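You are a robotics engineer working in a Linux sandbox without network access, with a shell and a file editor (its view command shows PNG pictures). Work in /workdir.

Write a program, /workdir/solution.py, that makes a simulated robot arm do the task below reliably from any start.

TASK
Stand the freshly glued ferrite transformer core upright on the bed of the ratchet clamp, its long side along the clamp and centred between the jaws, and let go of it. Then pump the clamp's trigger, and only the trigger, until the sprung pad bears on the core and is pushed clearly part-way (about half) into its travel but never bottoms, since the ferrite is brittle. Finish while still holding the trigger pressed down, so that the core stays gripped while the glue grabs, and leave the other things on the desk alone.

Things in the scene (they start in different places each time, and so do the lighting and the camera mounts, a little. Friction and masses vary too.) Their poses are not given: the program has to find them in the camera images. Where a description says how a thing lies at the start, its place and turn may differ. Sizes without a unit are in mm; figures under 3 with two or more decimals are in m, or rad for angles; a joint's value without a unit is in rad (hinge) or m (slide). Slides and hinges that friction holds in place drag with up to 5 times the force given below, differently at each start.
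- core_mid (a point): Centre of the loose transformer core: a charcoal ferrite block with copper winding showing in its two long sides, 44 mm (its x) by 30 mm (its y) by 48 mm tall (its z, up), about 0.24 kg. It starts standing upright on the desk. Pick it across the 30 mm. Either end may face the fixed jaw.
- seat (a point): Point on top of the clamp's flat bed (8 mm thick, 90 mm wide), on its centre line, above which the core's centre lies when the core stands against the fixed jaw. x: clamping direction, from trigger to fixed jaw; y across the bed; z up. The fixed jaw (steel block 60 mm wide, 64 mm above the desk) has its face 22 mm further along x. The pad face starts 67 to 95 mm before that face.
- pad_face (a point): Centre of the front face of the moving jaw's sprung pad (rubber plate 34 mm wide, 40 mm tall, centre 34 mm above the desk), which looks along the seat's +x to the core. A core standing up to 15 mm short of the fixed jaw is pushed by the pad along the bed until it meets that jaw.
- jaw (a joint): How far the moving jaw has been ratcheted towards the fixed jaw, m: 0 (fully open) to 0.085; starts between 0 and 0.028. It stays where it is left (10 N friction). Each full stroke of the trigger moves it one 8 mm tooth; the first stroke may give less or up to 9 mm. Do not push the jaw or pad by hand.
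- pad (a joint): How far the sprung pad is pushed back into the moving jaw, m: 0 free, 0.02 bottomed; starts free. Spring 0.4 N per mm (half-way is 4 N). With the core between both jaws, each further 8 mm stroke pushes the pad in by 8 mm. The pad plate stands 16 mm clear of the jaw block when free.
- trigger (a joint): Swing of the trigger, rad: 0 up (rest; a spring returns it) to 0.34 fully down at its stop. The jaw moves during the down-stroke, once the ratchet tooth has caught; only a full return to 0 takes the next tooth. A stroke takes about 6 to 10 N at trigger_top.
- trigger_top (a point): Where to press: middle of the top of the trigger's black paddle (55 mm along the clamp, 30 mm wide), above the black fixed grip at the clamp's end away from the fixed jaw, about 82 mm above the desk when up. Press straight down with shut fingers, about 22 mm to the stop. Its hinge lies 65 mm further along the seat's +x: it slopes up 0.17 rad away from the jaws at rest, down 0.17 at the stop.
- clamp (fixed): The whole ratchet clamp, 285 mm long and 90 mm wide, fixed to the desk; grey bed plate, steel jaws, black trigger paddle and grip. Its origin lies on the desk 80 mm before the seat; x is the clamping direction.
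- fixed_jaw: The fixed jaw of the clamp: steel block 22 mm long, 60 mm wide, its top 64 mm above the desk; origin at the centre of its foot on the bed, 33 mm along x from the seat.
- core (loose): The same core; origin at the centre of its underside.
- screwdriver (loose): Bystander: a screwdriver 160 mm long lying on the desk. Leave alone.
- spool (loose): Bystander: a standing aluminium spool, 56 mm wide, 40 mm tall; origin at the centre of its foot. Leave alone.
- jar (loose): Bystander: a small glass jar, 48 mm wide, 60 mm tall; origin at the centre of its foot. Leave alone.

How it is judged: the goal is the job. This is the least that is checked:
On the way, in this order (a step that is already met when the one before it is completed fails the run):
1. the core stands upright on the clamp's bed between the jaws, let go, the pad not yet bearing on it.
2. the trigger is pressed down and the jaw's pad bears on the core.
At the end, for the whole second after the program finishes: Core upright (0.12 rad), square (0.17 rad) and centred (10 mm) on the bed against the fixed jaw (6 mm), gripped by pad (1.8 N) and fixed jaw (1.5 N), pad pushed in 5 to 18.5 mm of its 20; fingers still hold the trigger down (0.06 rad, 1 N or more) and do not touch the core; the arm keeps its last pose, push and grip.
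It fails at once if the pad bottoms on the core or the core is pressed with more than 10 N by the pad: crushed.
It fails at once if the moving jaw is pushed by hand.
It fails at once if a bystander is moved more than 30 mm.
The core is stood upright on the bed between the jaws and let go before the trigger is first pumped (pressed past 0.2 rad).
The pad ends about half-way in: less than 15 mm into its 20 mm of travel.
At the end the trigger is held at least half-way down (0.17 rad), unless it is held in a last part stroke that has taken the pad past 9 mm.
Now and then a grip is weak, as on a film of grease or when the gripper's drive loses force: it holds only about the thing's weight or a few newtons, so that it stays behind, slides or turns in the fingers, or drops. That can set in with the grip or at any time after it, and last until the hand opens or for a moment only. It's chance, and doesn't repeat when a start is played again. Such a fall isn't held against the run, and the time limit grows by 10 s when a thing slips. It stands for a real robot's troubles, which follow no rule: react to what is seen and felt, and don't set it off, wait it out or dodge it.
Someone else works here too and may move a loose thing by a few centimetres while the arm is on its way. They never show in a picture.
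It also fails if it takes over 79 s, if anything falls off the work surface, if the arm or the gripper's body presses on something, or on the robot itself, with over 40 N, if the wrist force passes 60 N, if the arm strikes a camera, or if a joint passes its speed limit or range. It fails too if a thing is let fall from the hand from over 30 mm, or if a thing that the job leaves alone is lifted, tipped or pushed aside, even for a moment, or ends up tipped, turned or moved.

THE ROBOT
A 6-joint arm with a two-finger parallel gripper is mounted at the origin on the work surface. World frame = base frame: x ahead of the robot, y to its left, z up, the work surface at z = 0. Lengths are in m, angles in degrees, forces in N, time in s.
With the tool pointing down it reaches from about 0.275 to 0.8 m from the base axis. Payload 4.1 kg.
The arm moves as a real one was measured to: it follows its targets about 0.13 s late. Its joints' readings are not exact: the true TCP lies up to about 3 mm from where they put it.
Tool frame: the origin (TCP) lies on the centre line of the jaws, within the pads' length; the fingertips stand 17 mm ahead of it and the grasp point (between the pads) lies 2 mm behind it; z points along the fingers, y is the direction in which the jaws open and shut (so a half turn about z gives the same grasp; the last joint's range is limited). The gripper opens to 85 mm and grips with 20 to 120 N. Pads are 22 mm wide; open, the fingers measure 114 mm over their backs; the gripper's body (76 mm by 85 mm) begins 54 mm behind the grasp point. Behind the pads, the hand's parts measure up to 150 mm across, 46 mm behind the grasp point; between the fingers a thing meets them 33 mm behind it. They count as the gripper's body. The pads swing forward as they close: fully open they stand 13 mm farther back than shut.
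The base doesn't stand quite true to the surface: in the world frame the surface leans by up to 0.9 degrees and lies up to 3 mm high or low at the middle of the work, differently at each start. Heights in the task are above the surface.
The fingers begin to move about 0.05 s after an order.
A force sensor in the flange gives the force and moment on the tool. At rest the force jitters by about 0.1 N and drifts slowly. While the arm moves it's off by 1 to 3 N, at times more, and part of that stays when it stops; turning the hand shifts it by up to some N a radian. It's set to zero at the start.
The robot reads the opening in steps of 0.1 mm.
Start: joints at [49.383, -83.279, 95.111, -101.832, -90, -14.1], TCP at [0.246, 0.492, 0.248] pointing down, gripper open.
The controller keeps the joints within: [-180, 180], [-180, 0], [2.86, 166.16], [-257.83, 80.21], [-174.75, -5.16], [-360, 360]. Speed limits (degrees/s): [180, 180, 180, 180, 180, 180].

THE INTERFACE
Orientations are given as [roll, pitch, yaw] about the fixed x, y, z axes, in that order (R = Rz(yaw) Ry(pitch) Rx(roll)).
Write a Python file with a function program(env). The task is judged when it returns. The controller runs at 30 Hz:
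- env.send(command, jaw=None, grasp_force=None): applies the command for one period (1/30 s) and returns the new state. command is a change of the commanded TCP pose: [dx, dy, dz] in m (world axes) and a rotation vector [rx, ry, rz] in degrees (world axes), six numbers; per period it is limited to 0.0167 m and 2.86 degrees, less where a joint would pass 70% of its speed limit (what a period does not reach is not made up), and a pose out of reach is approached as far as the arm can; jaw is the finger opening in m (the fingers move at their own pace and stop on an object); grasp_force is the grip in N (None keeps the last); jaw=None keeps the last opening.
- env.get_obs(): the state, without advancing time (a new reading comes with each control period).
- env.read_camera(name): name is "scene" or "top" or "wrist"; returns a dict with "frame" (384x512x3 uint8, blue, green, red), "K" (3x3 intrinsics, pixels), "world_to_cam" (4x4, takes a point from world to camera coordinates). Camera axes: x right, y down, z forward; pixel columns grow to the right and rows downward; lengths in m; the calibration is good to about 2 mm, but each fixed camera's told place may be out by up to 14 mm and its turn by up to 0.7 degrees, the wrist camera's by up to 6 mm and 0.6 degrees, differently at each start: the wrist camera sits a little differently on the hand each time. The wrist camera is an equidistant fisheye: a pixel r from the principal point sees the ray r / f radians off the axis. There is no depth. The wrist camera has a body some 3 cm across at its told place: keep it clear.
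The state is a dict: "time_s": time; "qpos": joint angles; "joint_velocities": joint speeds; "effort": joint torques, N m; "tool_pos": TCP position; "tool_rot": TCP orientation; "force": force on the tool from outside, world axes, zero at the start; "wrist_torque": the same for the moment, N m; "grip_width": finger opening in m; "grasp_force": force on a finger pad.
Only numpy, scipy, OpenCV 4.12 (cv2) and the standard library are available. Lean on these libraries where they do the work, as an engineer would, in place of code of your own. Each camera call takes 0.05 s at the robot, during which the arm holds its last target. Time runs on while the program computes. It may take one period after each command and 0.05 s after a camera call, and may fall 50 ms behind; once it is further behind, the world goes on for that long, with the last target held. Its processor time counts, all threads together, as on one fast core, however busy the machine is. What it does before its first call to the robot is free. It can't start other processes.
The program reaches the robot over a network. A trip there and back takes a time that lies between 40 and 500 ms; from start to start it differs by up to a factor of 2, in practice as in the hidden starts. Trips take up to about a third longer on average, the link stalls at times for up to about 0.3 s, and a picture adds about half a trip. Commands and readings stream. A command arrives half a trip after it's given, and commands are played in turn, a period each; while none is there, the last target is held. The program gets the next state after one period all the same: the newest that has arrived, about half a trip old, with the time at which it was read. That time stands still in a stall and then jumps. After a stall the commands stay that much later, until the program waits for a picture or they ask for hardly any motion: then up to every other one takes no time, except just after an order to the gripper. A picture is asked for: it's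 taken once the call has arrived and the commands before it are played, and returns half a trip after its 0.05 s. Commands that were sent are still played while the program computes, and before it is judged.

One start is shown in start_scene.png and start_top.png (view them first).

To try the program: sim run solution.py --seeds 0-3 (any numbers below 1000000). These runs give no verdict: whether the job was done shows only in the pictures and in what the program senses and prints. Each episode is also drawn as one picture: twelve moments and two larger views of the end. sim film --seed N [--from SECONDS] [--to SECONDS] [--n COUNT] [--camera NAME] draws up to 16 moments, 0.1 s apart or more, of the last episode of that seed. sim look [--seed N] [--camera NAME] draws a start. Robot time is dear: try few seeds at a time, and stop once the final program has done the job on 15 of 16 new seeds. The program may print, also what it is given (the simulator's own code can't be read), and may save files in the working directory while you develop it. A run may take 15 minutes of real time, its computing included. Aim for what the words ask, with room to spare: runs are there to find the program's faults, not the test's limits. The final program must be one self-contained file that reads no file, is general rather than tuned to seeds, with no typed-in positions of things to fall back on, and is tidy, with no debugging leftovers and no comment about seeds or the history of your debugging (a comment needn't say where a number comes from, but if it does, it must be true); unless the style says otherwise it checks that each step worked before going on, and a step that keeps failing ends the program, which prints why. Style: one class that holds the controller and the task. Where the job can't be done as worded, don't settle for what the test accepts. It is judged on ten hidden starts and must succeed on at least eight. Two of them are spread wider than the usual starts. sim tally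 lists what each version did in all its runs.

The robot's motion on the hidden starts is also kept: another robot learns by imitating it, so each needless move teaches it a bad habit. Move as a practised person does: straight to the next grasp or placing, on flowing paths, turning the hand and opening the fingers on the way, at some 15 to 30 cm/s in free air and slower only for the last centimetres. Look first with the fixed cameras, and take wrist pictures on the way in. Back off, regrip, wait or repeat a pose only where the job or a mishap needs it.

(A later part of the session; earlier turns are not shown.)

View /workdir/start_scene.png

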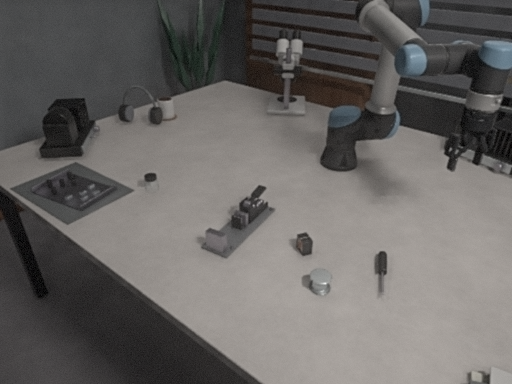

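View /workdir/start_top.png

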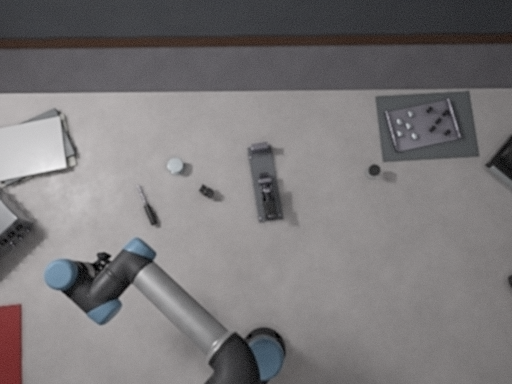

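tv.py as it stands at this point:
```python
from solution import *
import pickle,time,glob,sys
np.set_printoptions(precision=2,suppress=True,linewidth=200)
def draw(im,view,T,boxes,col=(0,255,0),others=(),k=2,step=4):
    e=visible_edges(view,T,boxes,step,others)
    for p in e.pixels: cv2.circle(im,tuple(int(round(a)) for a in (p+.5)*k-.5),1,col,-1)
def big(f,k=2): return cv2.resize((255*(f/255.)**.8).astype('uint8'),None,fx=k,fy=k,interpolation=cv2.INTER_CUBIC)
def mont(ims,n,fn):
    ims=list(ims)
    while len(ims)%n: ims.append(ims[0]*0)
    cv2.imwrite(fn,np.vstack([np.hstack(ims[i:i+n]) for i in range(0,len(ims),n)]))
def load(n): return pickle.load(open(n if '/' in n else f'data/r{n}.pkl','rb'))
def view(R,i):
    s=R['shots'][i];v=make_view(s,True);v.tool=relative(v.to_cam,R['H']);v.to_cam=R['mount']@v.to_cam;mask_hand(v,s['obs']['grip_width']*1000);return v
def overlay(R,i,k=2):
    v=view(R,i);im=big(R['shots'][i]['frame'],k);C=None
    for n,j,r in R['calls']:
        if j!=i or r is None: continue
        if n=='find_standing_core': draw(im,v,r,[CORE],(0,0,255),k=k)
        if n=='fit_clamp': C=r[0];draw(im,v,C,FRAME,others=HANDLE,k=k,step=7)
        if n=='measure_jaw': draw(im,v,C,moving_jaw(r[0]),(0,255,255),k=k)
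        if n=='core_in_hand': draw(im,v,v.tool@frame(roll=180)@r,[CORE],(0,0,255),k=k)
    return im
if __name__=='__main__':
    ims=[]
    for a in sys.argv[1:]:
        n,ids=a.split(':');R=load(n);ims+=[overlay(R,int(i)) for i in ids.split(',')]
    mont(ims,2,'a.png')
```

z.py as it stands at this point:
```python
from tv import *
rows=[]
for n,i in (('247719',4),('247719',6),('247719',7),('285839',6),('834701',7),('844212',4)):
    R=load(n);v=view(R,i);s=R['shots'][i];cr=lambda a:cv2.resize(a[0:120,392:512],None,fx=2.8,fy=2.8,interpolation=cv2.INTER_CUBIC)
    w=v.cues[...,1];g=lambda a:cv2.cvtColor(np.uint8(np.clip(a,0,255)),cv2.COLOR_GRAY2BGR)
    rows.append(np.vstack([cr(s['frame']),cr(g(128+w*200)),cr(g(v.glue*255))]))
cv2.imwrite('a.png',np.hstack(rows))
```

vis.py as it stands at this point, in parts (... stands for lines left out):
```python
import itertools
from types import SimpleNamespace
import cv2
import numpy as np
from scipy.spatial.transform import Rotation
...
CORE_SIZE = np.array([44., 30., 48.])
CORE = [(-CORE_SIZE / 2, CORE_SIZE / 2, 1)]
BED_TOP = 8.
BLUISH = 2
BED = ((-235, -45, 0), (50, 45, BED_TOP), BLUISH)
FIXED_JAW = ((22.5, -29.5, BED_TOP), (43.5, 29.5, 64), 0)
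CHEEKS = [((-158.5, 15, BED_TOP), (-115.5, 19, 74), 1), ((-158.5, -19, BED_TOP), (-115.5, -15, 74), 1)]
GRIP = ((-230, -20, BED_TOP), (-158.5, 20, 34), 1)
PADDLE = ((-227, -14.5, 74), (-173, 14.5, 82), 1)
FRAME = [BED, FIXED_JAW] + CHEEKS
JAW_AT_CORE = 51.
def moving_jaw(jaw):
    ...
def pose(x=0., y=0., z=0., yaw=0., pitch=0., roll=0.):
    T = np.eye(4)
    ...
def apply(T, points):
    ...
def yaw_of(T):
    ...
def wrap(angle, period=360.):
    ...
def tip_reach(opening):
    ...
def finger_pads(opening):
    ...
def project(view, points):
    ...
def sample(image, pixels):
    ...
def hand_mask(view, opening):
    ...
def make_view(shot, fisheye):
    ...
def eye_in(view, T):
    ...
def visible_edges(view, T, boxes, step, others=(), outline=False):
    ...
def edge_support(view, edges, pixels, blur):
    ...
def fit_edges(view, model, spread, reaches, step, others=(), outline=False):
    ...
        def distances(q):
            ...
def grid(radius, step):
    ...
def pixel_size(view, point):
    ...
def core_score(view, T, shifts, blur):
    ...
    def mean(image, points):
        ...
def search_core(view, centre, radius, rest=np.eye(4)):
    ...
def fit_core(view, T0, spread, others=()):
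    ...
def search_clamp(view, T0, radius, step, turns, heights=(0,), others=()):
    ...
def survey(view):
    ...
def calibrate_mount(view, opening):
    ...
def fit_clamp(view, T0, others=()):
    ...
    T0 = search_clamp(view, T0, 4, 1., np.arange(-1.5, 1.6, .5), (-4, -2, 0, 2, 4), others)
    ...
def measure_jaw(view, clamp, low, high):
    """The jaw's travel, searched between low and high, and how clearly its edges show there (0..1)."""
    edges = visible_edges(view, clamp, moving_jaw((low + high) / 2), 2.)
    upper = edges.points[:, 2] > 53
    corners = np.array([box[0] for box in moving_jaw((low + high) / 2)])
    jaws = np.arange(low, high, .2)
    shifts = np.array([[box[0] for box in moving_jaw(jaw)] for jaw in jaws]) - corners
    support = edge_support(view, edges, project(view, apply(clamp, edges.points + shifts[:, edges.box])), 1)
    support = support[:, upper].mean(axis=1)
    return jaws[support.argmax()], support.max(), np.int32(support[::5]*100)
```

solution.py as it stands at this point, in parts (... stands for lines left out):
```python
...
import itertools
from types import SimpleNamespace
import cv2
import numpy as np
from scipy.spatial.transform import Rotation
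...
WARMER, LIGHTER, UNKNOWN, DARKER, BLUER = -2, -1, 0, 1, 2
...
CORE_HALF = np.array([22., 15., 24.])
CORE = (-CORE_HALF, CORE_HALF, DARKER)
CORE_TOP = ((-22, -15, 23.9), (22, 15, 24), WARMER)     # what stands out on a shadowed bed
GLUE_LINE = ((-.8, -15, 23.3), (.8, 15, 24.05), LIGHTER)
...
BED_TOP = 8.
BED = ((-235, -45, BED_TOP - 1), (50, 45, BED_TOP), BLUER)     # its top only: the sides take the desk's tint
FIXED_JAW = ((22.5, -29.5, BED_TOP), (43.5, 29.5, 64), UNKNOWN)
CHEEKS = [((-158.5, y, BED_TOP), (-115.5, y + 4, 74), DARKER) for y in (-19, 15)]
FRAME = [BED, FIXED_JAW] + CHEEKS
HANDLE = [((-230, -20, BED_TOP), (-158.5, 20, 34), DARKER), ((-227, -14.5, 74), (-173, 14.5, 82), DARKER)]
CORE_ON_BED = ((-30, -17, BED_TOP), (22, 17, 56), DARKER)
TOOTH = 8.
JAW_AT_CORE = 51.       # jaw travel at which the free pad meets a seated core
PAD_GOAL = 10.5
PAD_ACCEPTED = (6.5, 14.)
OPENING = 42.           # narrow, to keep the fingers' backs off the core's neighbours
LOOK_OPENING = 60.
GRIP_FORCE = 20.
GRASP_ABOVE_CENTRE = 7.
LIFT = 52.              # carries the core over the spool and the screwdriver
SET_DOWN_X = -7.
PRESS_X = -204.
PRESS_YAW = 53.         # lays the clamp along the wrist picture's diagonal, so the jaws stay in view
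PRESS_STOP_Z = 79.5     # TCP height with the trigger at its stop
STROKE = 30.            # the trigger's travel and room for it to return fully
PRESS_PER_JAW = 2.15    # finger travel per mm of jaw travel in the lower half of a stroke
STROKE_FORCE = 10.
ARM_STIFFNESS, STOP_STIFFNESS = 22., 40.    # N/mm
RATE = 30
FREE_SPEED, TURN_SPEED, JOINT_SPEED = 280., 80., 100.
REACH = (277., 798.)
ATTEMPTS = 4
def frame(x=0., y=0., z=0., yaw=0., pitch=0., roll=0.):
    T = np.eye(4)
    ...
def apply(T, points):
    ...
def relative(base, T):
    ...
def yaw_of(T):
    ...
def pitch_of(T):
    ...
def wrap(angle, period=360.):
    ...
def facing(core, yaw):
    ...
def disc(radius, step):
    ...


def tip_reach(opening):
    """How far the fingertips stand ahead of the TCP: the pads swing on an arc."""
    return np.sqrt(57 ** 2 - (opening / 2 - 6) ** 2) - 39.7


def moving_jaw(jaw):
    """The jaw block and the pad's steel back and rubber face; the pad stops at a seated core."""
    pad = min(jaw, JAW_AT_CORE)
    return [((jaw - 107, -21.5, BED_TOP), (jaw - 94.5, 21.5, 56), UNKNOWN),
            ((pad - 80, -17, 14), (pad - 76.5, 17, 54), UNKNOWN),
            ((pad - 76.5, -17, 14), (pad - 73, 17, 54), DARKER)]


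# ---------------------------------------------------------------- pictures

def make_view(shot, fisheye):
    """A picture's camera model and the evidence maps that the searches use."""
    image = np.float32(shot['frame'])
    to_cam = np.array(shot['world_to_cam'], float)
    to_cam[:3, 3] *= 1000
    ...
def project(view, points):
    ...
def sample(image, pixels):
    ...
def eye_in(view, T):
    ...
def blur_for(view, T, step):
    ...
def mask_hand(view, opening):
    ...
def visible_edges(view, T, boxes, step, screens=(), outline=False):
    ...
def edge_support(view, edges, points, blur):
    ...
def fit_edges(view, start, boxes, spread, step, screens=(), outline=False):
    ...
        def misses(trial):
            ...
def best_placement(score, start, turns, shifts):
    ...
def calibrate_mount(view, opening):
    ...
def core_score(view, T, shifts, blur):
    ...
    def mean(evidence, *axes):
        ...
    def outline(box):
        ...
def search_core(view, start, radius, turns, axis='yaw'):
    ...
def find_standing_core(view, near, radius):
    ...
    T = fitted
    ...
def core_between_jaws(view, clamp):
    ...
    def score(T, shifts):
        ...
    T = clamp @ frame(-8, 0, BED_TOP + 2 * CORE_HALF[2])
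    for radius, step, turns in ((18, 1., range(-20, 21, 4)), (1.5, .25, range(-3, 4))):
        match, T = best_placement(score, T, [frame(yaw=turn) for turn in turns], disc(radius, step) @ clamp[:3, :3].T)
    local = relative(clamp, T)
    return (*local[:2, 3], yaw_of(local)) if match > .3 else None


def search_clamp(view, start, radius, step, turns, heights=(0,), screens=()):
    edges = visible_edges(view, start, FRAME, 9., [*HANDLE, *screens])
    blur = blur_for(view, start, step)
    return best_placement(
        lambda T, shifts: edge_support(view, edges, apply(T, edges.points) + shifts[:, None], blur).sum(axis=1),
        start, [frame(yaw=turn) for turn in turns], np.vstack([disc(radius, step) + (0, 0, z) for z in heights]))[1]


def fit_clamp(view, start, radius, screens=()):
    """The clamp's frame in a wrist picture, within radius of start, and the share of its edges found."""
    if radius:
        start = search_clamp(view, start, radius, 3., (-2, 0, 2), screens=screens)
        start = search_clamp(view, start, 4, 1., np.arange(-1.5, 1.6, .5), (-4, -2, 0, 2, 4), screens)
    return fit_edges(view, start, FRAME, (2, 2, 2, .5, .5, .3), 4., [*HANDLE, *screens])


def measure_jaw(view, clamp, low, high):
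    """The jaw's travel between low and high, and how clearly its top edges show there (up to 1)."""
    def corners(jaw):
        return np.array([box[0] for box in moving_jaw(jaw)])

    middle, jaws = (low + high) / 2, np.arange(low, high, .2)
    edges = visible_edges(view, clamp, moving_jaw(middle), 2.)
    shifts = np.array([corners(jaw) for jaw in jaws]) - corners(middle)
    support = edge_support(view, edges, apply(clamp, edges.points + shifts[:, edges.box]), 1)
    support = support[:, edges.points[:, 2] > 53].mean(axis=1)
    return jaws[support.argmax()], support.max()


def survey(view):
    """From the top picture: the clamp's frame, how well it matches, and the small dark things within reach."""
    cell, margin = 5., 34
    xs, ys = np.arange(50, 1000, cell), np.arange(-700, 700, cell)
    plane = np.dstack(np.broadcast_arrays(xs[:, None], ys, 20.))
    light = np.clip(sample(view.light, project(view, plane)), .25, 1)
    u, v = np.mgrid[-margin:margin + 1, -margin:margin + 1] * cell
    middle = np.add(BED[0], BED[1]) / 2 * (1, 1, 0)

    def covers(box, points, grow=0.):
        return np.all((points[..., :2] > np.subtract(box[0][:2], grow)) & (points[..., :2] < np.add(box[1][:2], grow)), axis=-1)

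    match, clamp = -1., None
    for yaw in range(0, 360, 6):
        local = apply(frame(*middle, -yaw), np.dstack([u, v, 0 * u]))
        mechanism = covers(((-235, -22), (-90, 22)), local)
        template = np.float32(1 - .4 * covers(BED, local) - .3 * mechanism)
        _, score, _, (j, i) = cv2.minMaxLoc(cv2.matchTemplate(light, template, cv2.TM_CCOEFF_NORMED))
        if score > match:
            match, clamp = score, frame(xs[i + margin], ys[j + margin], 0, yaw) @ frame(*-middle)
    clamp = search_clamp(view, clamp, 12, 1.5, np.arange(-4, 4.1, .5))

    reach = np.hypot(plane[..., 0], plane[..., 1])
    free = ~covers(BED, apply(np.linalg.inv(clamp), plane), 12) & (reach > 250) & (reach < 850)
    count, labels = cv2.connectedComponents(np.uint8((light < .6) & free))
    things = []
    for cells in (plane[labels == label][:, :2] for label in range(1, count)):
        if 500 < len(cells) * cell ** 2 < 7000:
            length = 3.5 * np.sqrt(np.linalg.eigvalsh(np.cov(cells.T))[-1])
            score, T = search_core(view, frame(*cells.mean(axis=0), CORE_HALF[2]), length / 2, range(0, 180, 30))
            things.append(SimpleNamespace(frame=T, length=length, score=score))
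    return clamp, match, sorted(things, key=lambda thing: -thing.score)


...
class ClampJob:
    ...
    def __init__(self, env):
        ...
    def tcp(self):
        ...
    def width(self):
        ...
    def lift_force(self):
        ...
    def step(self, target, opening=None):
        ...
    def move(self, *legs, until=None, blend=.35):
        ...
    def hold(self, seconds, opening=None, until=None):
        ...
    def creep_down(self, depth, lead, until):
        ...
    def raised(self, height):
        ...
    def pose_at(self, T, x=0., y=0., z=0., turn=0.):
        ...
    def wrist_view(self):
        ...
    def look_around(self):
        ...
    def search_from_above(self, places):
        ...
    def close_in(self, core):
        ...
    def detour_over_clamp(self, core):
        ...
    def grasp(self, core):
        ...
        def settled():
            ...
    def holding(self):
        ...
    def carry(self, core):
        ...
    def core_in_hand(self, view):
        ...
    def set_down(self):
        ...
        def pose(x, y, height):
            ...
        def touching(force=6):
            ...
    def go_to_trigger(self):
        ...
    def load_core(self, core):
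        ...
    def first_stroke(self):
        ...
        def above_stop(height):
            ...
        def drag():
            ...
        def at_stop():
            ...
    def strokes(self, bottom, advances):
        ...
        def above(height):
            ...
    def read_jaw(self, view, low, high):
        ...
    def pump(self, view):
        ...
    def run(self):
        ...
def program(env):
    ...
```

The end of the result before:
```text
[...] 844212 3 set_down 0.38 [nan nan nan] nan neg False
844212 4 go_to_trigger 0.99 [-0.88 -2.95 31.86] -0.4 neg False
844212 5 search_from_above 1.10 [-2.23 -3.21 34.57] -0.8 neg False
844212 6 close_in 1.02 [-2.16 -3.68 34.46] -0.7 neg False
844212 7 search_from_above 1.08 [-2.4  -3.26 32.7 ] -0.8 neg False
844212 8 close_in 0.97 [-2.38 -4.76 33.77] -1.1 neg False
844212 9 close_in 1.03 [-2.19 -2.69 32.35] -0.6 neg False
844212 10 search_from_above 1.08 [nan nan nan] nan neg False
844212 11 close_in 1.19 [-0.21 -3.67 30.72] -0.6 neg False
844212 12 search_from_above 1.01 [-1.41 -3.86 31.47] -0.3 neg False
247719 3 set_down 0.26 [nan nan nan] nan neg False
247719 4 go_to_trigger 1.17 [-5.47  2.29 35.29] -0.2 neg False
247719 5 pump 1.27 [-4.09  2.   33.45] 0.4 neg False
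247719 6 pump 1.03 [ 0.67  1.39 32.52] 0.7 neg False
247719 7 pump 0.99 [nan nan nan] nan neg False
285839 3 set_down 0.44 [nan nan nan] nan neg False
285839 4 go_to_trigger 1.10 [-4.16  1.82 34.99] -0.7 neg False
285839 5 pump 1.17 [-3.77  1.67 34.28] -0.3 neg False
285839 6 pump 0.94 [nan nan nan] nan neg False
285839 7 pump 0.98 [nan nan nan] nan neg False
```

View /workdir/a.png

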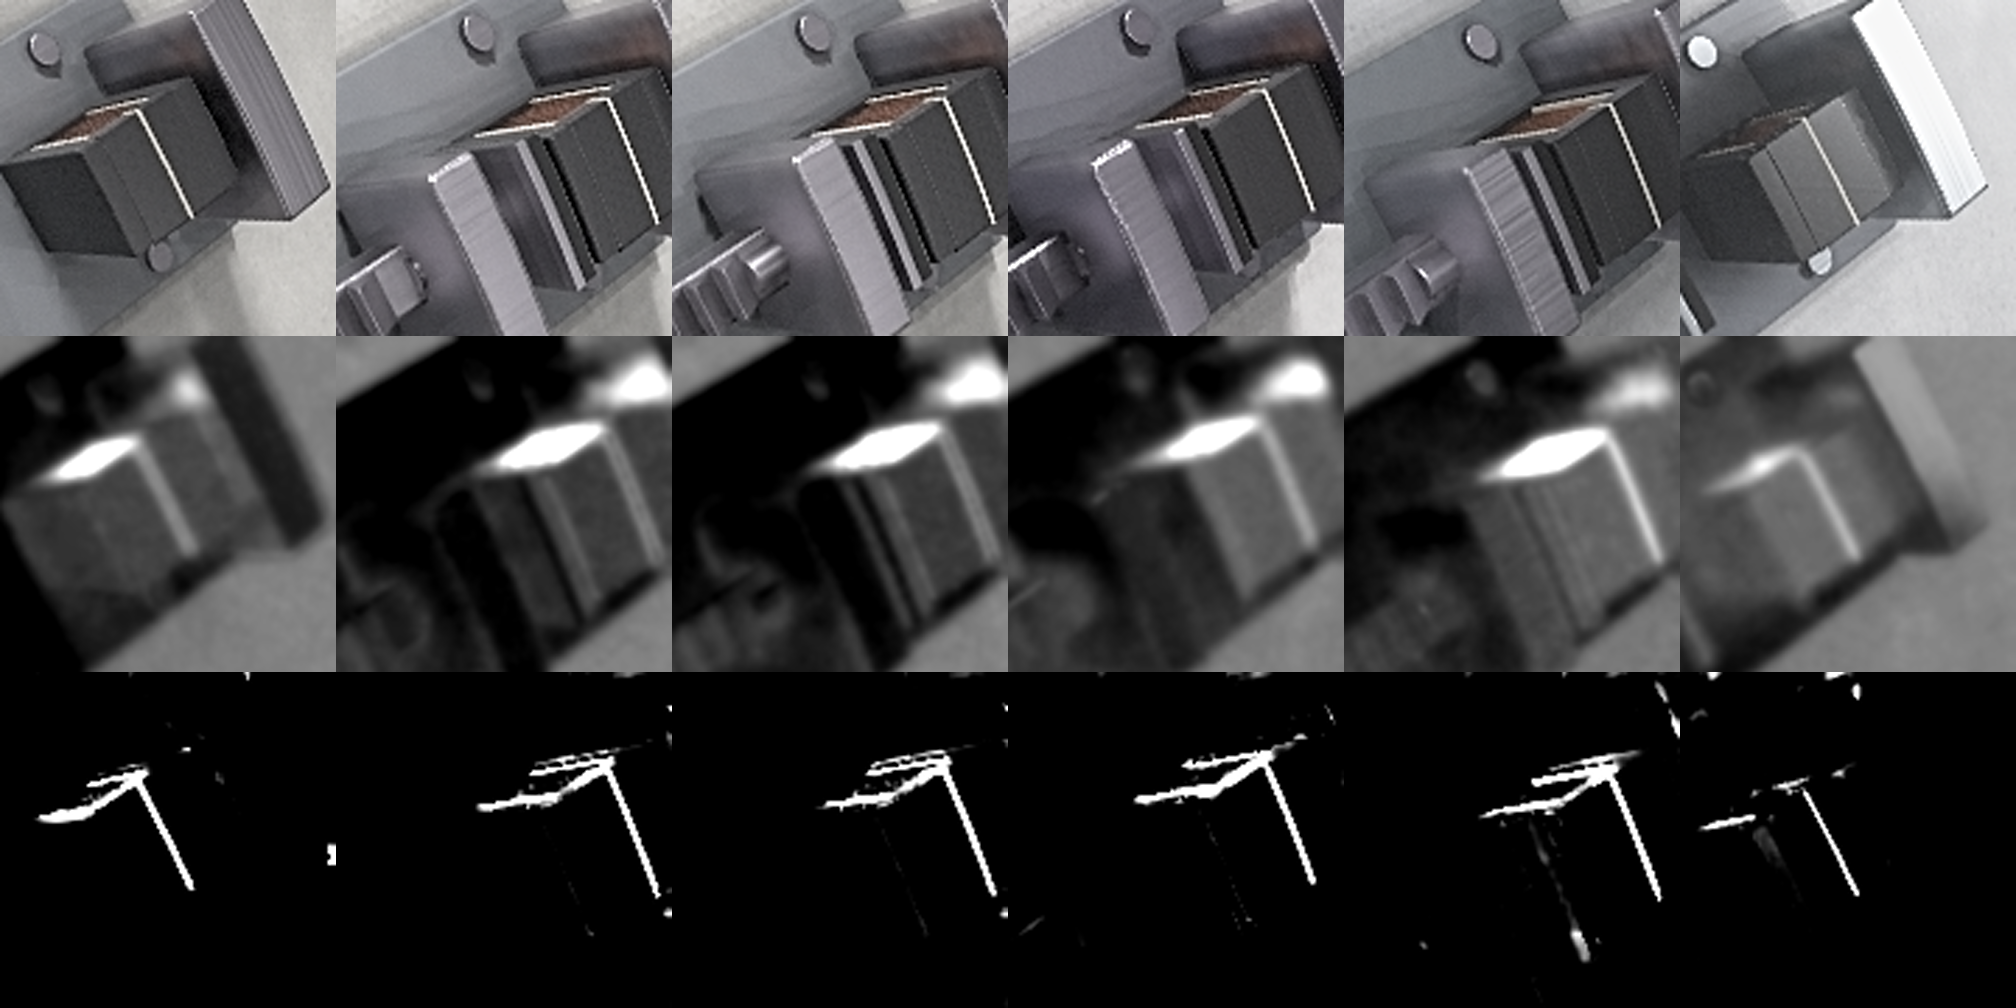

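```bash
cd /workdir; sim run dev.py --seeds 7-13 > o1.txt; grep -v "drawn" o1.txt | awk '/fit_clamp/{if(++n>2)next} /^seed/{n=0} 1' | cut -c1-200
```

```text
seed 7: ran (20.8 s, 0.4 s of it while the program computed)
  peaks (forces smoothed over 0.04 s; joint_speed as a share of its limit): {'wrist_N': 28.81, 'joint_speed': 0.41}
  printed:
      0.4 find_standing_core [459.5 356.   23.8] y82.5 p-0.0 | in clamp [-273.8  345.4   23.8] y94.5 p-0.0
      2.3 find_standing_core [455.4 356.6  26.1] y82.4 p-0.2 | in clamp [-277.9  345.1   26.1] y94.4 p-0.2
      3.6 grasp True w 29.7 f 22.7
      5.9 fit_clamp [653.2 -36.    0.8] y-12.0 p0.1 d[-2.8  2.1  0.8] y-0.0 p0.1 share 0.88
      5.9 core_in_hand [ 0.2  0.  -6.4] y-0.0 p0.0
      8.0 creep_down True at [-7.2 -0.  37.4]
      9.7 fit_clamp [652.7 -35.   -0.8] y-11.7 p-0.3 d[-0.6  0.9 -1.6] y0.3 p-0.4 share 0.81
      9.7 core_between_jaws [-3.8  2.3 -0. ]
      9.7 measure_jaw 5.6 support 0.47  F -0.0
     11.3 creep_down True at [-204.    -0.1   79.6]
     11.8 measure_jaw 11.6 support 0.44  F 17.2
     18.0 measure_jaw 52.2 support 0.40  F 16.3
     19.4 measure_jaw 60.2 support 0.43  F 17.0
     19.4 core_between_jaws [1.  2.3 1. ]
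    done: the pad is 8.2 mm in and the trigger is held down
    data/r651670.pkl
seed 8: ran (17.85 s, 0.36 s of it while the program computed)
  peaks (forces smoothed over 0.04 s; joint_speed as a share of its limit): {'wrist_N': 26.07, 'joint_speed': 0.5}; upsets: ['core was moved 16 mm at 1.8 s']
  printed:
      0.4 find_standing_core [509.8 237.1  23.8] y152.9 p-0.1 | in clamp [-88.8 329.2  23.8] y141.4 p-0.1
      2.6 find_standing_core [515.4 252.6  20.6] y-23.7 p0.2 | in clamp [-80.3 343.3  20.6] y-35.2 p0.2
      3.9 grasp True w 29.7 f 23.9
      5.8 fit_clamp [664.1 -49.1  -3.9] y13.5 p0.8 d[ 5.3 17.9 -3.9] y2.0 p0.8 share 0.86
      5.8 core_in_hand [-0.5  0.1 -6.8] y0.1 p0.5
      7.5 creep_down True at [-6.5 -0.1 39.4]
      9.2 fit_clamp [664.3 -48.2  -2.7] y13.6 p0.1 d[0.5 0.9 1.2] y0.2 p-0.7 share 0.84
      9.2 core_between_jaws [-4.2  1.3  1. ]
      9.2 measure_jaw 25.2 support 0.47  F -0.2
     10.8 creep_down True at [-203.9   -0.3   79.8]
     11.3 measure_jaw 27.2 support 0.42  F 15.1
     15.1 measure_jaw 52.4 support 0.41  F 14.6
     16.5 measure_jaw 60.6 support 0.43  F 15.0
     16.5 core_between_jaws [1.5 1.2 1. ]
    done: the pad is 8.1 mm in and the trigger is held down
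    data/r804777.pkl
seed 9: ran (19.24 s, 0.38 s of it while the program computed)
  peaks (forces smoothed over 0.04 s; joint_speed as a share of its limit): {'wrist_N': 25.48, 'joint_speed': 0.5}; upsets: ['core was moved 22 mm at 1.8 s']
  printed:
      0.3 find_standing_core [565.1 280.9  23.8] y0.6 p0.0 | in clamp [-32.5 348.4  23.8] y-9.9 p0.0
      2.4 find_standing_core [545.6 265.4  19.9] y5.1 p0.2 | in clamp [-54.4 336.7  19.9] y-5.4 p0.2
      3.7 grasp True w 29.7 f 23.0
      5.5 fit_clamp [653.6 -53.   -4.3] y13.3 p0.3 d[-6.2  4.  -4.3] y2.8 p0.3 share 0.78
      5.5 core_in_hand [-1.2 -0.2 -7.3] y-0.0 p0.4
      7.0 creep_down True at [-5.9  0.2 40.3]
      8.7 fit_clamp [652.4 -50.4  -2.6] y13.4 p-0.1 d[-0.6  2.8  1.8] y0.2 p-0.4 share 0.80
      8.7 core_between_jaws [-3.5  0.5  0. ]
      8.7 measure_jaw 8.0 support 0.48  F 0.1
     10.1 creep_down True at [-203.9   -0.4   80.1]
     10.3 measure_jaw 12.0 support 0.44  F 18.0
     16.5 measure_jaw 53.0 support 0.40  F 15.9
     17.9 measure_jaw 61.0 support 0.42  F 15.8
     17.9 core_between_jaws [ 2.  1. -0.]
    done: the pad is 8.0 mm in and the trigger is held down
    data/r728177.pkl
seed 10: ran (20.3 s, 0.35 s of it while the program computed)
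  peaks (forces smoothed over 0.04 s; joint_speed as a share of its limit): {'wrist_N': 28.85, 'joint_speed': 0.48}
  printed:
      0.3 find_standing_core [440.4 210.1  23.4] y148.4 p-0.1 | in clamp [-242.   418.3   23.4] y163.4 p-0.1
      2.4 find_standing_core [437.5 211.1  24.3] y-26.8 p0.2 | in clamp [-245.1  418.5   24.3] y-11.8 p0.2
      3.6 grasp True w 29.7 f 24.4
      6.3 fit_clamp [ 577.3 -265.4   -3.9] y-15.6 p0.4 d[13.2 -5.6 -3.9] y-0.6 p0.4 share 0.84
      6.3 core_in_hand [-0.8  0.2 -6.6] y0.1 p1.0
      8.0 creep_down True at [-6.4 -0.1 39.7]
      9.7 fit_clamp [ 576.7 -263.8   -3.7] y-15.4 p0.5 d[-1.   1.4  0.2] y0.2 p0.1 share 0.80
      9.7 core_between_jaws [-3.2  1.2  0. ]
      9.7 measure_jaw 6.2 support 0.50  F 0.4
     11.2 creep_down True at [-203.9   -0.3   79.9]
     11.4 measure_jaw 12.2 support 0.46  F 21.4
     17.6 measure_jaw 53.0 support 0.39  F 17.0
     19.0 measure_jaw 60.8 support 0.43  F 17.9
     19.0 core_between_jaws [ 1.7  1.  -0. ]
    done: the pad is 8.1 mm in and the trigger is held down
    data/r223317.pkl
seed 11: ran (19.43 s, 0.4 s of it while the program computed)
  peaks (forces smoothed over 0.04 s; joint_speed as a share of its limit): {'wrist_N': 28.46, 'joint_speed': 0.39}
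  printed:
      0.4 find_standing_core [384.4 337.5  22.5] y113.6 p0.0 | in clamp [-377.5  289.6   22.5] y140.1 p0.0
      2.8 find_standing_core [382.2 336.6  17.6] y-66.2 p-0.0 | in clamp [-379.1  287.8   17.6] y-39.7 p-0.0
      4.2 grasp True w 29.7 f 23.6
      6.9 fit_clamp [619.8 -82.5  -2.3] y-21.4 p0.1 d[20.6 18.8 -2.3] y5.1 p0.1 share 0.80
      6.9 core_in_hand [-1.1  0.1 -7.7] y0.0 p-0.4
      9.0 creep_down True at [-5.7 -0.1 38.6]
     10.7 fit_clamp [619.4 -80.   -2.4] y-20.8 p-0.7 d[-1.3  2.2 -0.1] y0.6 p-0.8 share 0.82
     10.7 core_between_jaws [-3.  1.  1.]
     10.7 measure_jaw 27.0 support 0.45  F -0.4
     12.5 creep_down True at [-204.    -0.    79.1]
     12.8 measure_jaw 27.4 support 0.35  F 19.2
     16.6 measure_jaw 52.2 support 0.31  F 16.9
     18.1 measure_jaw 60.2 support 0.37  F 18.2
     18.1 core_between_jaws [1.  1.8 1. ]
    done: the pad is 8.2 mm in and the trigger is held down
    data/r753943.pkl
seed 12: ran (19.93 s, 0.39 s of it while the program computed)
  peaks (forces smoothed over 0.04 s; joint_speed as a share of its limit): {'wrist_N': 29.14, 'joint_speed': 0.4}
  printed:
      0.4 find_standing_core [557.7 174.3  22.9] y38.9 p0.3 | in clamp [-152.5  178.3   22.9] y54.4 p0.3
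      3.1 find_standing_core [558.7 172.6  22.2] y42.9 p0.1 | in clamp [-151.   176.9   22.2] y58.4 p0.1
      4.3 grasp True w 29.7 f 21.6
      5.9 fit_clamp [659.7 -47.    1.6] y-14.8 p-0.1 d[ 5.  -7.7  1.6] y0.7 p-0.1 share 0.83
      5.9 core_in_hand [-1.   0.1 -8.3] y0.0 p-0.3
      8.2 creep_down True at [-5.9 -0.2 38.7]
      9.9 fit_clamp [659.  -47.3   0.3] y-14.3 p-0.6 d[-0.7 -0.4 -1.3] y0.5 p-0.4 share 0.82
      9.9 core_between_jaws [-3.2  2.  -1. ]
      9.9 measure_jaw 18.6 support 0.48  F 0.1
     11.7 creep_down True at [-203.9   -0.1   79.3]
     12.0 measure_jaw 19.4 support 0.38  F 19.5
     17.1 measure_jaw 49.2 support 0.26  F 17.2
     18.6 measure_jaw 60.0 support 0.32  F 17.7
     18.6 core_between_jaws [1.  2.2 1. ]
    done: the pad is 8.0 mm in and the trigger is held down
    data/r519993.pkl
seed 13: ran (20.37 s, 0.39 s of it while the program computed)
  peaks (forces smoothed over 0.04 s; joint_speed as a share of its limit): {'wrist_N': 29.76, 'joint_speed': 0.41}; upsets: ['core was moved 32 mm at 1.1 s']
  printed:
      0.3 find_standing_core [465.5 377.6  23.5] y-168.9 p-0.0 | in clamp [-297.8  345.4   23.5] y-157.4 p-0.0
      2.0 find_standing_core [443.2 350.6  23.1] y11.7 p0.1 | in clamp [-314.3  314.5   23.1] y23.2 p0.1
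      3.3 grasp True w 29.7 f 23.6
      5.6 fit_clamp [672.3 -30.5  -1.5] y-10.7 p0.2 d[-13.8 -13.3  -1.5] y0.8 p0.2 share 0.83
      5.6 core_in_hand [-0.2  0.  -6. ] y-0.0 p0.3
      7.9 creep_down True at [-6.8  0.  36.5]
      9.6 fit_clamp [671.9 -29.3  -1.3] y-10.4 p-0.2 d[-0.6  1.1  0.3] y0.3 p-0.3 share 0.79
      9.6 core_between_jaws [-3.  1. -1.]
      9.6 measure_jaw 6.8 support 0.51  F 0.1
     11.2 creep_down True at [-204.    -0.    79.1]
     11.4 measure_jaw 11.6 support 0.45  F 20.7
     17.6 measure_jaw 52.6 support 0.35  F 18.2
     19.0 measure_jaw 60.8 support 0.42  F 17.2
     19.0 core_between_jaws [1.8 1.5 0. ]
    done: the pad is 8.1 mm in and the trigger is held down
    data/r972441.pkl
7 run
```

```bash
cd /workdir; cat > z.py <<'E'
from tv import *
N='676373 247719 818061 285839 834701 651670 804777 728177 223317 753943 519993 972441'.split()
ims=[]
for n in N:
    R=load(n);S=R['shots'];C=[r for a,j,r in R['calls'] if a=='fit_clamp'][1][0];Ci=np.linalg.inv(C)
    L=np.array([(o['time_s'],apply(Ci,o['tool_pos']*1000)[2],o['force'][2]) for t,o,f in R['log']]);t=[S[i]['obs']['time_s'] for i in (5,6,7)]
    dn=np.r_[0,np.diff(L[:,1])]<-.3;m=dn&(L[:,1]<97)&(L[:,1]>82)
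    f=lambda a,b:L[m&(L[:,0]>a)&(L[:,0]<b),2].mean()
    tv=make_view(S[0],False);T,mm,th=survey(tv);d=relative(C,T)
    v=view(R,6);Cc=fit_clamp(v,C,0,[CORE_ON_BED])[0]
    print(n,'F first %.1f prev %.1f last %.1f'%(f(t[0],t[0]+1.3),f(t[1]-1.3,t[1]),f(t[1],t[2])),'top z %.1f'%L[L[:,0]>t[0]+.2,1].max(),'| top err',d[:2,3],'%.1f'%yaw_of(d),'| core x',[round(core_between_jaws(view(R,i),Cc)[0],2) for i in(5,6,7)],[int(100*measure_jaw(v,Cc,j,j+1)[1]) for j in range(46,57)])
    if n in('753943','728177'): im=big(S[0]['frame'],6);draw(im,tv,T,FRAME,k=6);c=np.int32(project(tv,apply(T,(-90,0,0)))*6);ims.append(im[c[1]-384:c[1]+384,c[0]-512:c[0]+512])
R=load('519993');ims+=[overlay(R,6,6)[:768,-1024:],overlay(R,7,6)[:768,-1024:]];mont(ims,2,'a.png')
E
OMP_NUM_THREADS=1 python3 z.py
```

View /workdir/a.png

```text
676373 F first 8.3 prev 8.0 last 8.9 top z 105.3 | top err [8.56 2.98] -1.0 | core x [np.float64(-4.0), np.float64(0.25), np.float64(0.5)] [10, 9, 29, 30, 29, 27, 27, 22, 12, 12, 12]
247719 F first 7.1 prev 7.0 last 7.5 top z 105.4 | top err [-18.57 -21.95] -2.4 | core x [np.float64(-2.75), np.float64(1.25), np.float64(1.25)] [9, 12, 11, 27, 32, 39, 40, 39, 30, 25, 25]
818061 F first 7.8 prev 8.2 last 9.3 top z 104.4 | top err [-15.42  -1.44] 0.3 | core x [np.float64(-0.75), np.float64(1.0), np.float64(1.25)] [9, 9, 12, 28, 30, 35, 37, 35, 26, 22, 22]
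285839 F first 7.1 prev 8.1 last 8.8 top z 105.2 | top err [-6.48 -5.5 ] -0.5 | core x [np.float64(-1.5), np.float64(2.0), np.float64(2.0)] [12, 11, 11, 22, 28, 35, 40, 40, 35, 26, 26]
834701 F first 8.3 prev 9.0 last 8.6 top z 104.5 | top err [-1.99 -8.1 ] -0.4 | core x [np.float64(-2.25), np.float64(1.0), np.float64(1.0)] [6, 7, 9, 26, 33, 38, 38, 33, 24, 25, 25]
651670 F first 8.3 prev 7.9 last 8.5 top z 107.5 | top err [ 3.44 -3.1 ] -0.3 | core x [np.float64(-3.5), np.float64(1.0), np.float64(1.0)] [8, 9, 10, 27, 32, 39, 39, 35, 26, 25, 25]
804777 F first 8.5 prev 7.5 last 8.3 top z 107.2 | top err [ -6.44 -18.57] -2.1 | core x [np.float64(-4.0), np.float64(1.5), np.float64(1.5)] [8, 11, 11, 29, 34, 40, 42, 40, 32, 26, 25]
728177 F first 7.4 prev 7.2 last 8.8 top z 107.8 | top err [ 6.59 -7.1 ] -2.9 | core x [np.float64(-3.25), np.float64(2.0), np.float64(2.0)] [8, 9, 9, 23, 26, 32, 39, 39, 35, 26, 24]
223317 F first 8.4 prev 8.7 last 8.3 top z 108.6 | top err [-12.32   4.1 ] 0.4 | core x [np.float64(-2.75), np.float64(1.5), np.float64(1.75)] [8, 9, 9, 20, 27, 33, 39, 39, 33, 24, 24]
753943 F first 8.3 prev 8.7 last 9.0 top z 106.5 | top err [-21.06 -18.87] -5.7 | core x [np.float64(-2.75), np.float64(1.0), np.float64(1.0)] [6, 7, 20, 28, 28, 31, 32, 28, 18, 18, 18]
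519993 F first 8.1 prev 8.4 last 8.9 top z 107.1 | top err [-4.16  8.26] -1.2 | core x [np.float64(-3.25), np.float64(1.0), np.float64(1.25)] [4, 6, 24, 26, 24, 23, 25, 23, 15, 11, 11]
972441 F first 8.4 prev 8.7 last 9.2 top z 107.6 | top err [14.71 11.9 ] -1.1 | core x [np.float64(-2.5), np.float64(1.25), np.float64(1.75)] [8, 8, 18, 29, 29, 32, 35, 34, 27, 21, 21]
```

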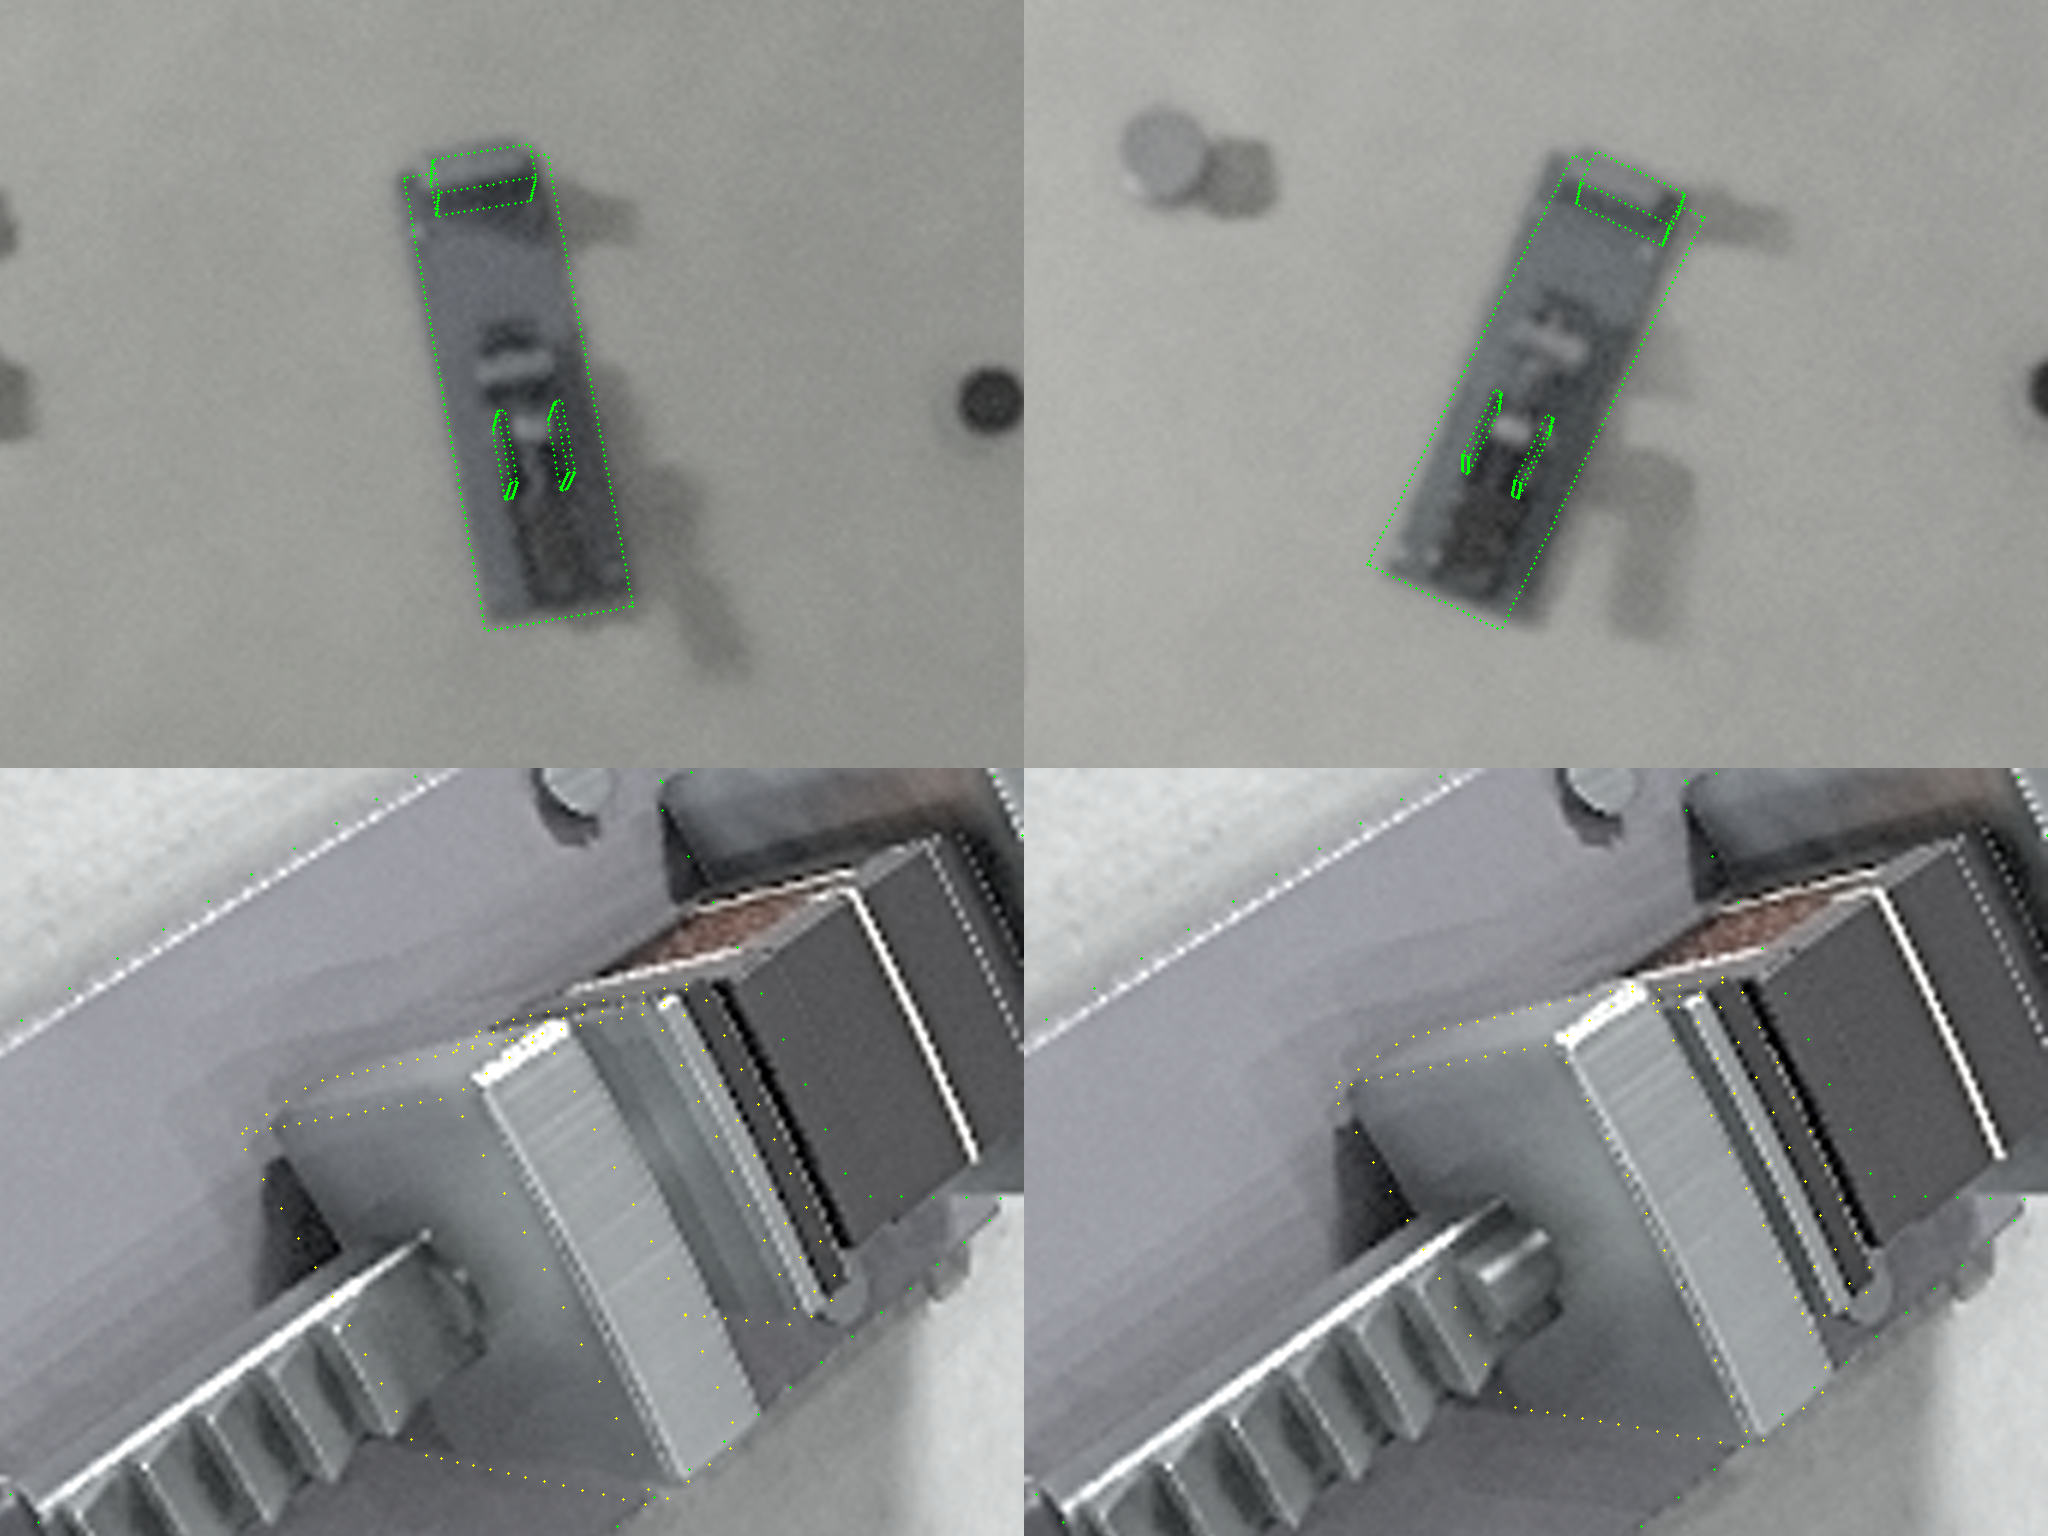

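```bash
cd /workdir; python3 - <<'E'
s=open('solution.py').read()
def rep(a,b):
    global s
    assert s.count(a)==1,(s.count(a),a); s=s.replace(a,b)
def between(a,b,new):
    global s
    i=s.index(a);j=s.index(b,i);s=s[:i]+new+s[j:]
between("def moving_jaw","# ---------------------------------------------------------------- pictures",'''def moving_jaw(jaw):
    """The tops of the jaw block and of the pad's steel back and rubber face; the pad stops at a seated core."""
    pad = min(jaw, JAW_AT_CORE + 1)
    return [((jaw - 107, -21.5, 55.9), (jaw - 94.5, 21.5, 56), LIGHTER),
            ((pad - 80, -17, 53.9), (pad - 76.5, 17, 54), LIGHTER),
            ((pad - 76.5, -17, 53.9), (pad - 73, 17, 54), DARKER)]


''')
rep("edges = visible_edges(view, clamp, moving_jaw(middle), 2.)","edges = visible_edges(view, clamp, moving_jaw(middle), 2., outline=True)")
rep("""edges.points + shifts[:, edges.box]), 1)
    support = support[:, edges.points[:, 2] > 53].mean(axis=1)
""","""edges.points + shifts[:, edges.box]), 1).mean(axis=1)
""")
rep("how clearly its top edges show","how clearly its edges show")
between("    match, clamp = -1., None","    reach = np.hypot",'''    def placed(yaw):
        local = apply(frame(*middle, -yaw), np.dstack([u, v, 0 * u]))
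        template = np.float32(1 - .4 * covers(BED, local) - .3 * covers(((-235, -22), (-90, 22)), local))
        _, score, _, (j, i) = cv2.minMaxLoc(cv2.matchTemplate(light, template, cv2.TM_CCOEFF_NORMED))
        return score, yaw, xs[i + margin], ys[j + margin]

    _, yaw, _, _ = max(map(placed, range(0, 360, 8)))
    match, yaw, x, y = max(map(placed, range(yaw - 5, yaw + 6)))
    clamp = frame(x, y, 0, yaw) @ frame(*-middle)

''')
rep("start = search_clamp(view, start, radius, 3., (-2, 0, 2), screens=screens)","start = search_clamp(view, start, radius, 3., (-4, -2, 0, 2, 4), (0,), screens)")
rep("turns, heights=(0,), screens=()):","turns, heights, screens):")
open('solution.py','w').write(s)
E
cat > z.py <<'E'
from tv import *
N='844212 676373 247719 818061 285839 834701 651670 804777 728177 223317 753943 519993 972441'.split()
for n in N:
    R=load(n);S=R['shots'];C=[r for a,j,r in R['calls'] if a=='fit_clamp'][1][0]
    T,mm,th=survey(make_view(S[0],False));d=relative(C,T);C2,sh=fit_clamp(view(R,3),T,45);e=relative(C,C2);out=[]
    for i in range(4,8 if n!='844212' else 5):
        v=view(R,i);Cc=fit_clamp(v,C,0,[CORE_ON_BED])[0];lo,hi=(-3,40) if i<6 else (20,68);j,sp=measure_jaw(v,Cc,lo,hi)
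        sec=max(measure_jaw(v,Cc,a,b)[1] for a,b in((lo-5,j-2.5),(j+2.5,hi+5)));out.append('%.1f(%.2f/%.2f)'%(j,sp,sec))
    print(n,'top',d[:2,3],'%.1f m%.2f'%(yaw_of(d),mm),'standoff',e[:3,3],'%.1f %.2f'%(yaw_of(e),sh),*out)
E
OMP_NUM_THREADS=1 python3 z.py
```

```text
844212 top [-203.96   19.32] 179.6 m0.84 standoff [-184.11   -0.45   -0.11] 179.8 0.42 21.0(0.48/0.18)
676373 top [ 5.66 -4.31] -1.0 m0.90 standoff [ 0.17 -0.87  0.42] -0.7 0.82 9.2(0.46/0.14) 11.4(0.39/0.13) 49.2(0.26/0.17) 43.4(0.28/0.28)
247719 top [ -6.46 -22.98] 0.6 m0.87 standoff [ 0.07 -1.18 -0.34] -0.4 0.85 -0.2(0.53/0.10) 3.6(0.51/0.08) 51.4(0.32/0.21) 60.6(0.32/0.29)
818061 top [-12.48 -13.69] -1.7 m0.87 standoff [ 1.18 -0.94  1.37] -0.4 0.89 19.4(0.49/0.14) 27.4(0.39/0.16) 51.0(0.30/0.18) 60.4(0.25/0.24)
285839 top [-3.44 -9.29] 0.5 m0.90 standoff [-0.05  0.03 -0.04] -0.4 0.88 15.8(0.57/0.12) 19.8(0.46/0.11) 53.0(0.33/0.26) 61.0(0.37/0.23)
834701 top [  0.3  -16.93] -0.9 m0.91 standoff [ 0.83 -0.89  1.19] -0.1 0.92 17.2(0.51/0.14) 19.8(0.43/0.15) 51.2(0.34/0.22) 60.0(0.32/0.26)
651670 top [  5.54 -14.99] -1.3 m0.90 standoff [ 0.58 -1.09  1.01] -0.2 0.90 5.6(0.48/0.11) 11.6(0.43/0.13) 51.2(0.32/0.19) 60.2(0.29/0.26)
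804777 top [ -9.06 -17.79] 0.4 m0.90 standoff [-0.47 -0.87 -1.3 ] -0.1 0.81 25.2(0.48/0.15) 27.4(0.42/0.13) 51.2(0.34/0.20) 60.8(0.34/0.26)
728177 top [ 6.61 -3.88] 0.6 m0.89 standoff [ 0.62 -2.63 -1.08] -0.3 0.83 8.0(0.49/0.10) 12.0(0.44/0.09) 53.2(0.30/0.26) 61.0(0.35/0.23)
223317 top [-13.27  -0.22] -0.6 m0.84 standoff [ 0.99 -1.4  -0.14] -0.2 0.83 6.2(0.51/0.13) 12.2(0.47/0.13) 53.0(0.34/0.24) 61.0(0.39/0.26)
753943 top [-18.63 -15.83] -0.2 m0.90 standoff [ 1.2  -2.31 -1.3 ] -0.0 0.78 27.0(0.46/0.13) 27.6(0.34/0.13) 50.6(0.27/0.15) 50.2(0.27/0.25)
519993 top [-4.06 -1.15] 0.3 m0.87 standoff [0.71 0.44 1.27] -0.5 0.82 18.6(0.49/0.09) 19.4(0.39/0.12) 49.4(0.26/0.14) 50.0(0.25/0.21)
972441 top [13.41  4.12] -0.6 m0.90 standoff [ 0.53 -1.37 -0.75] -0.3 0.83 6.8(0.52/0.11) 11.6(0.46/0.09) 50.0(0.28/0.20) 60.8(0.32/0.29)
```

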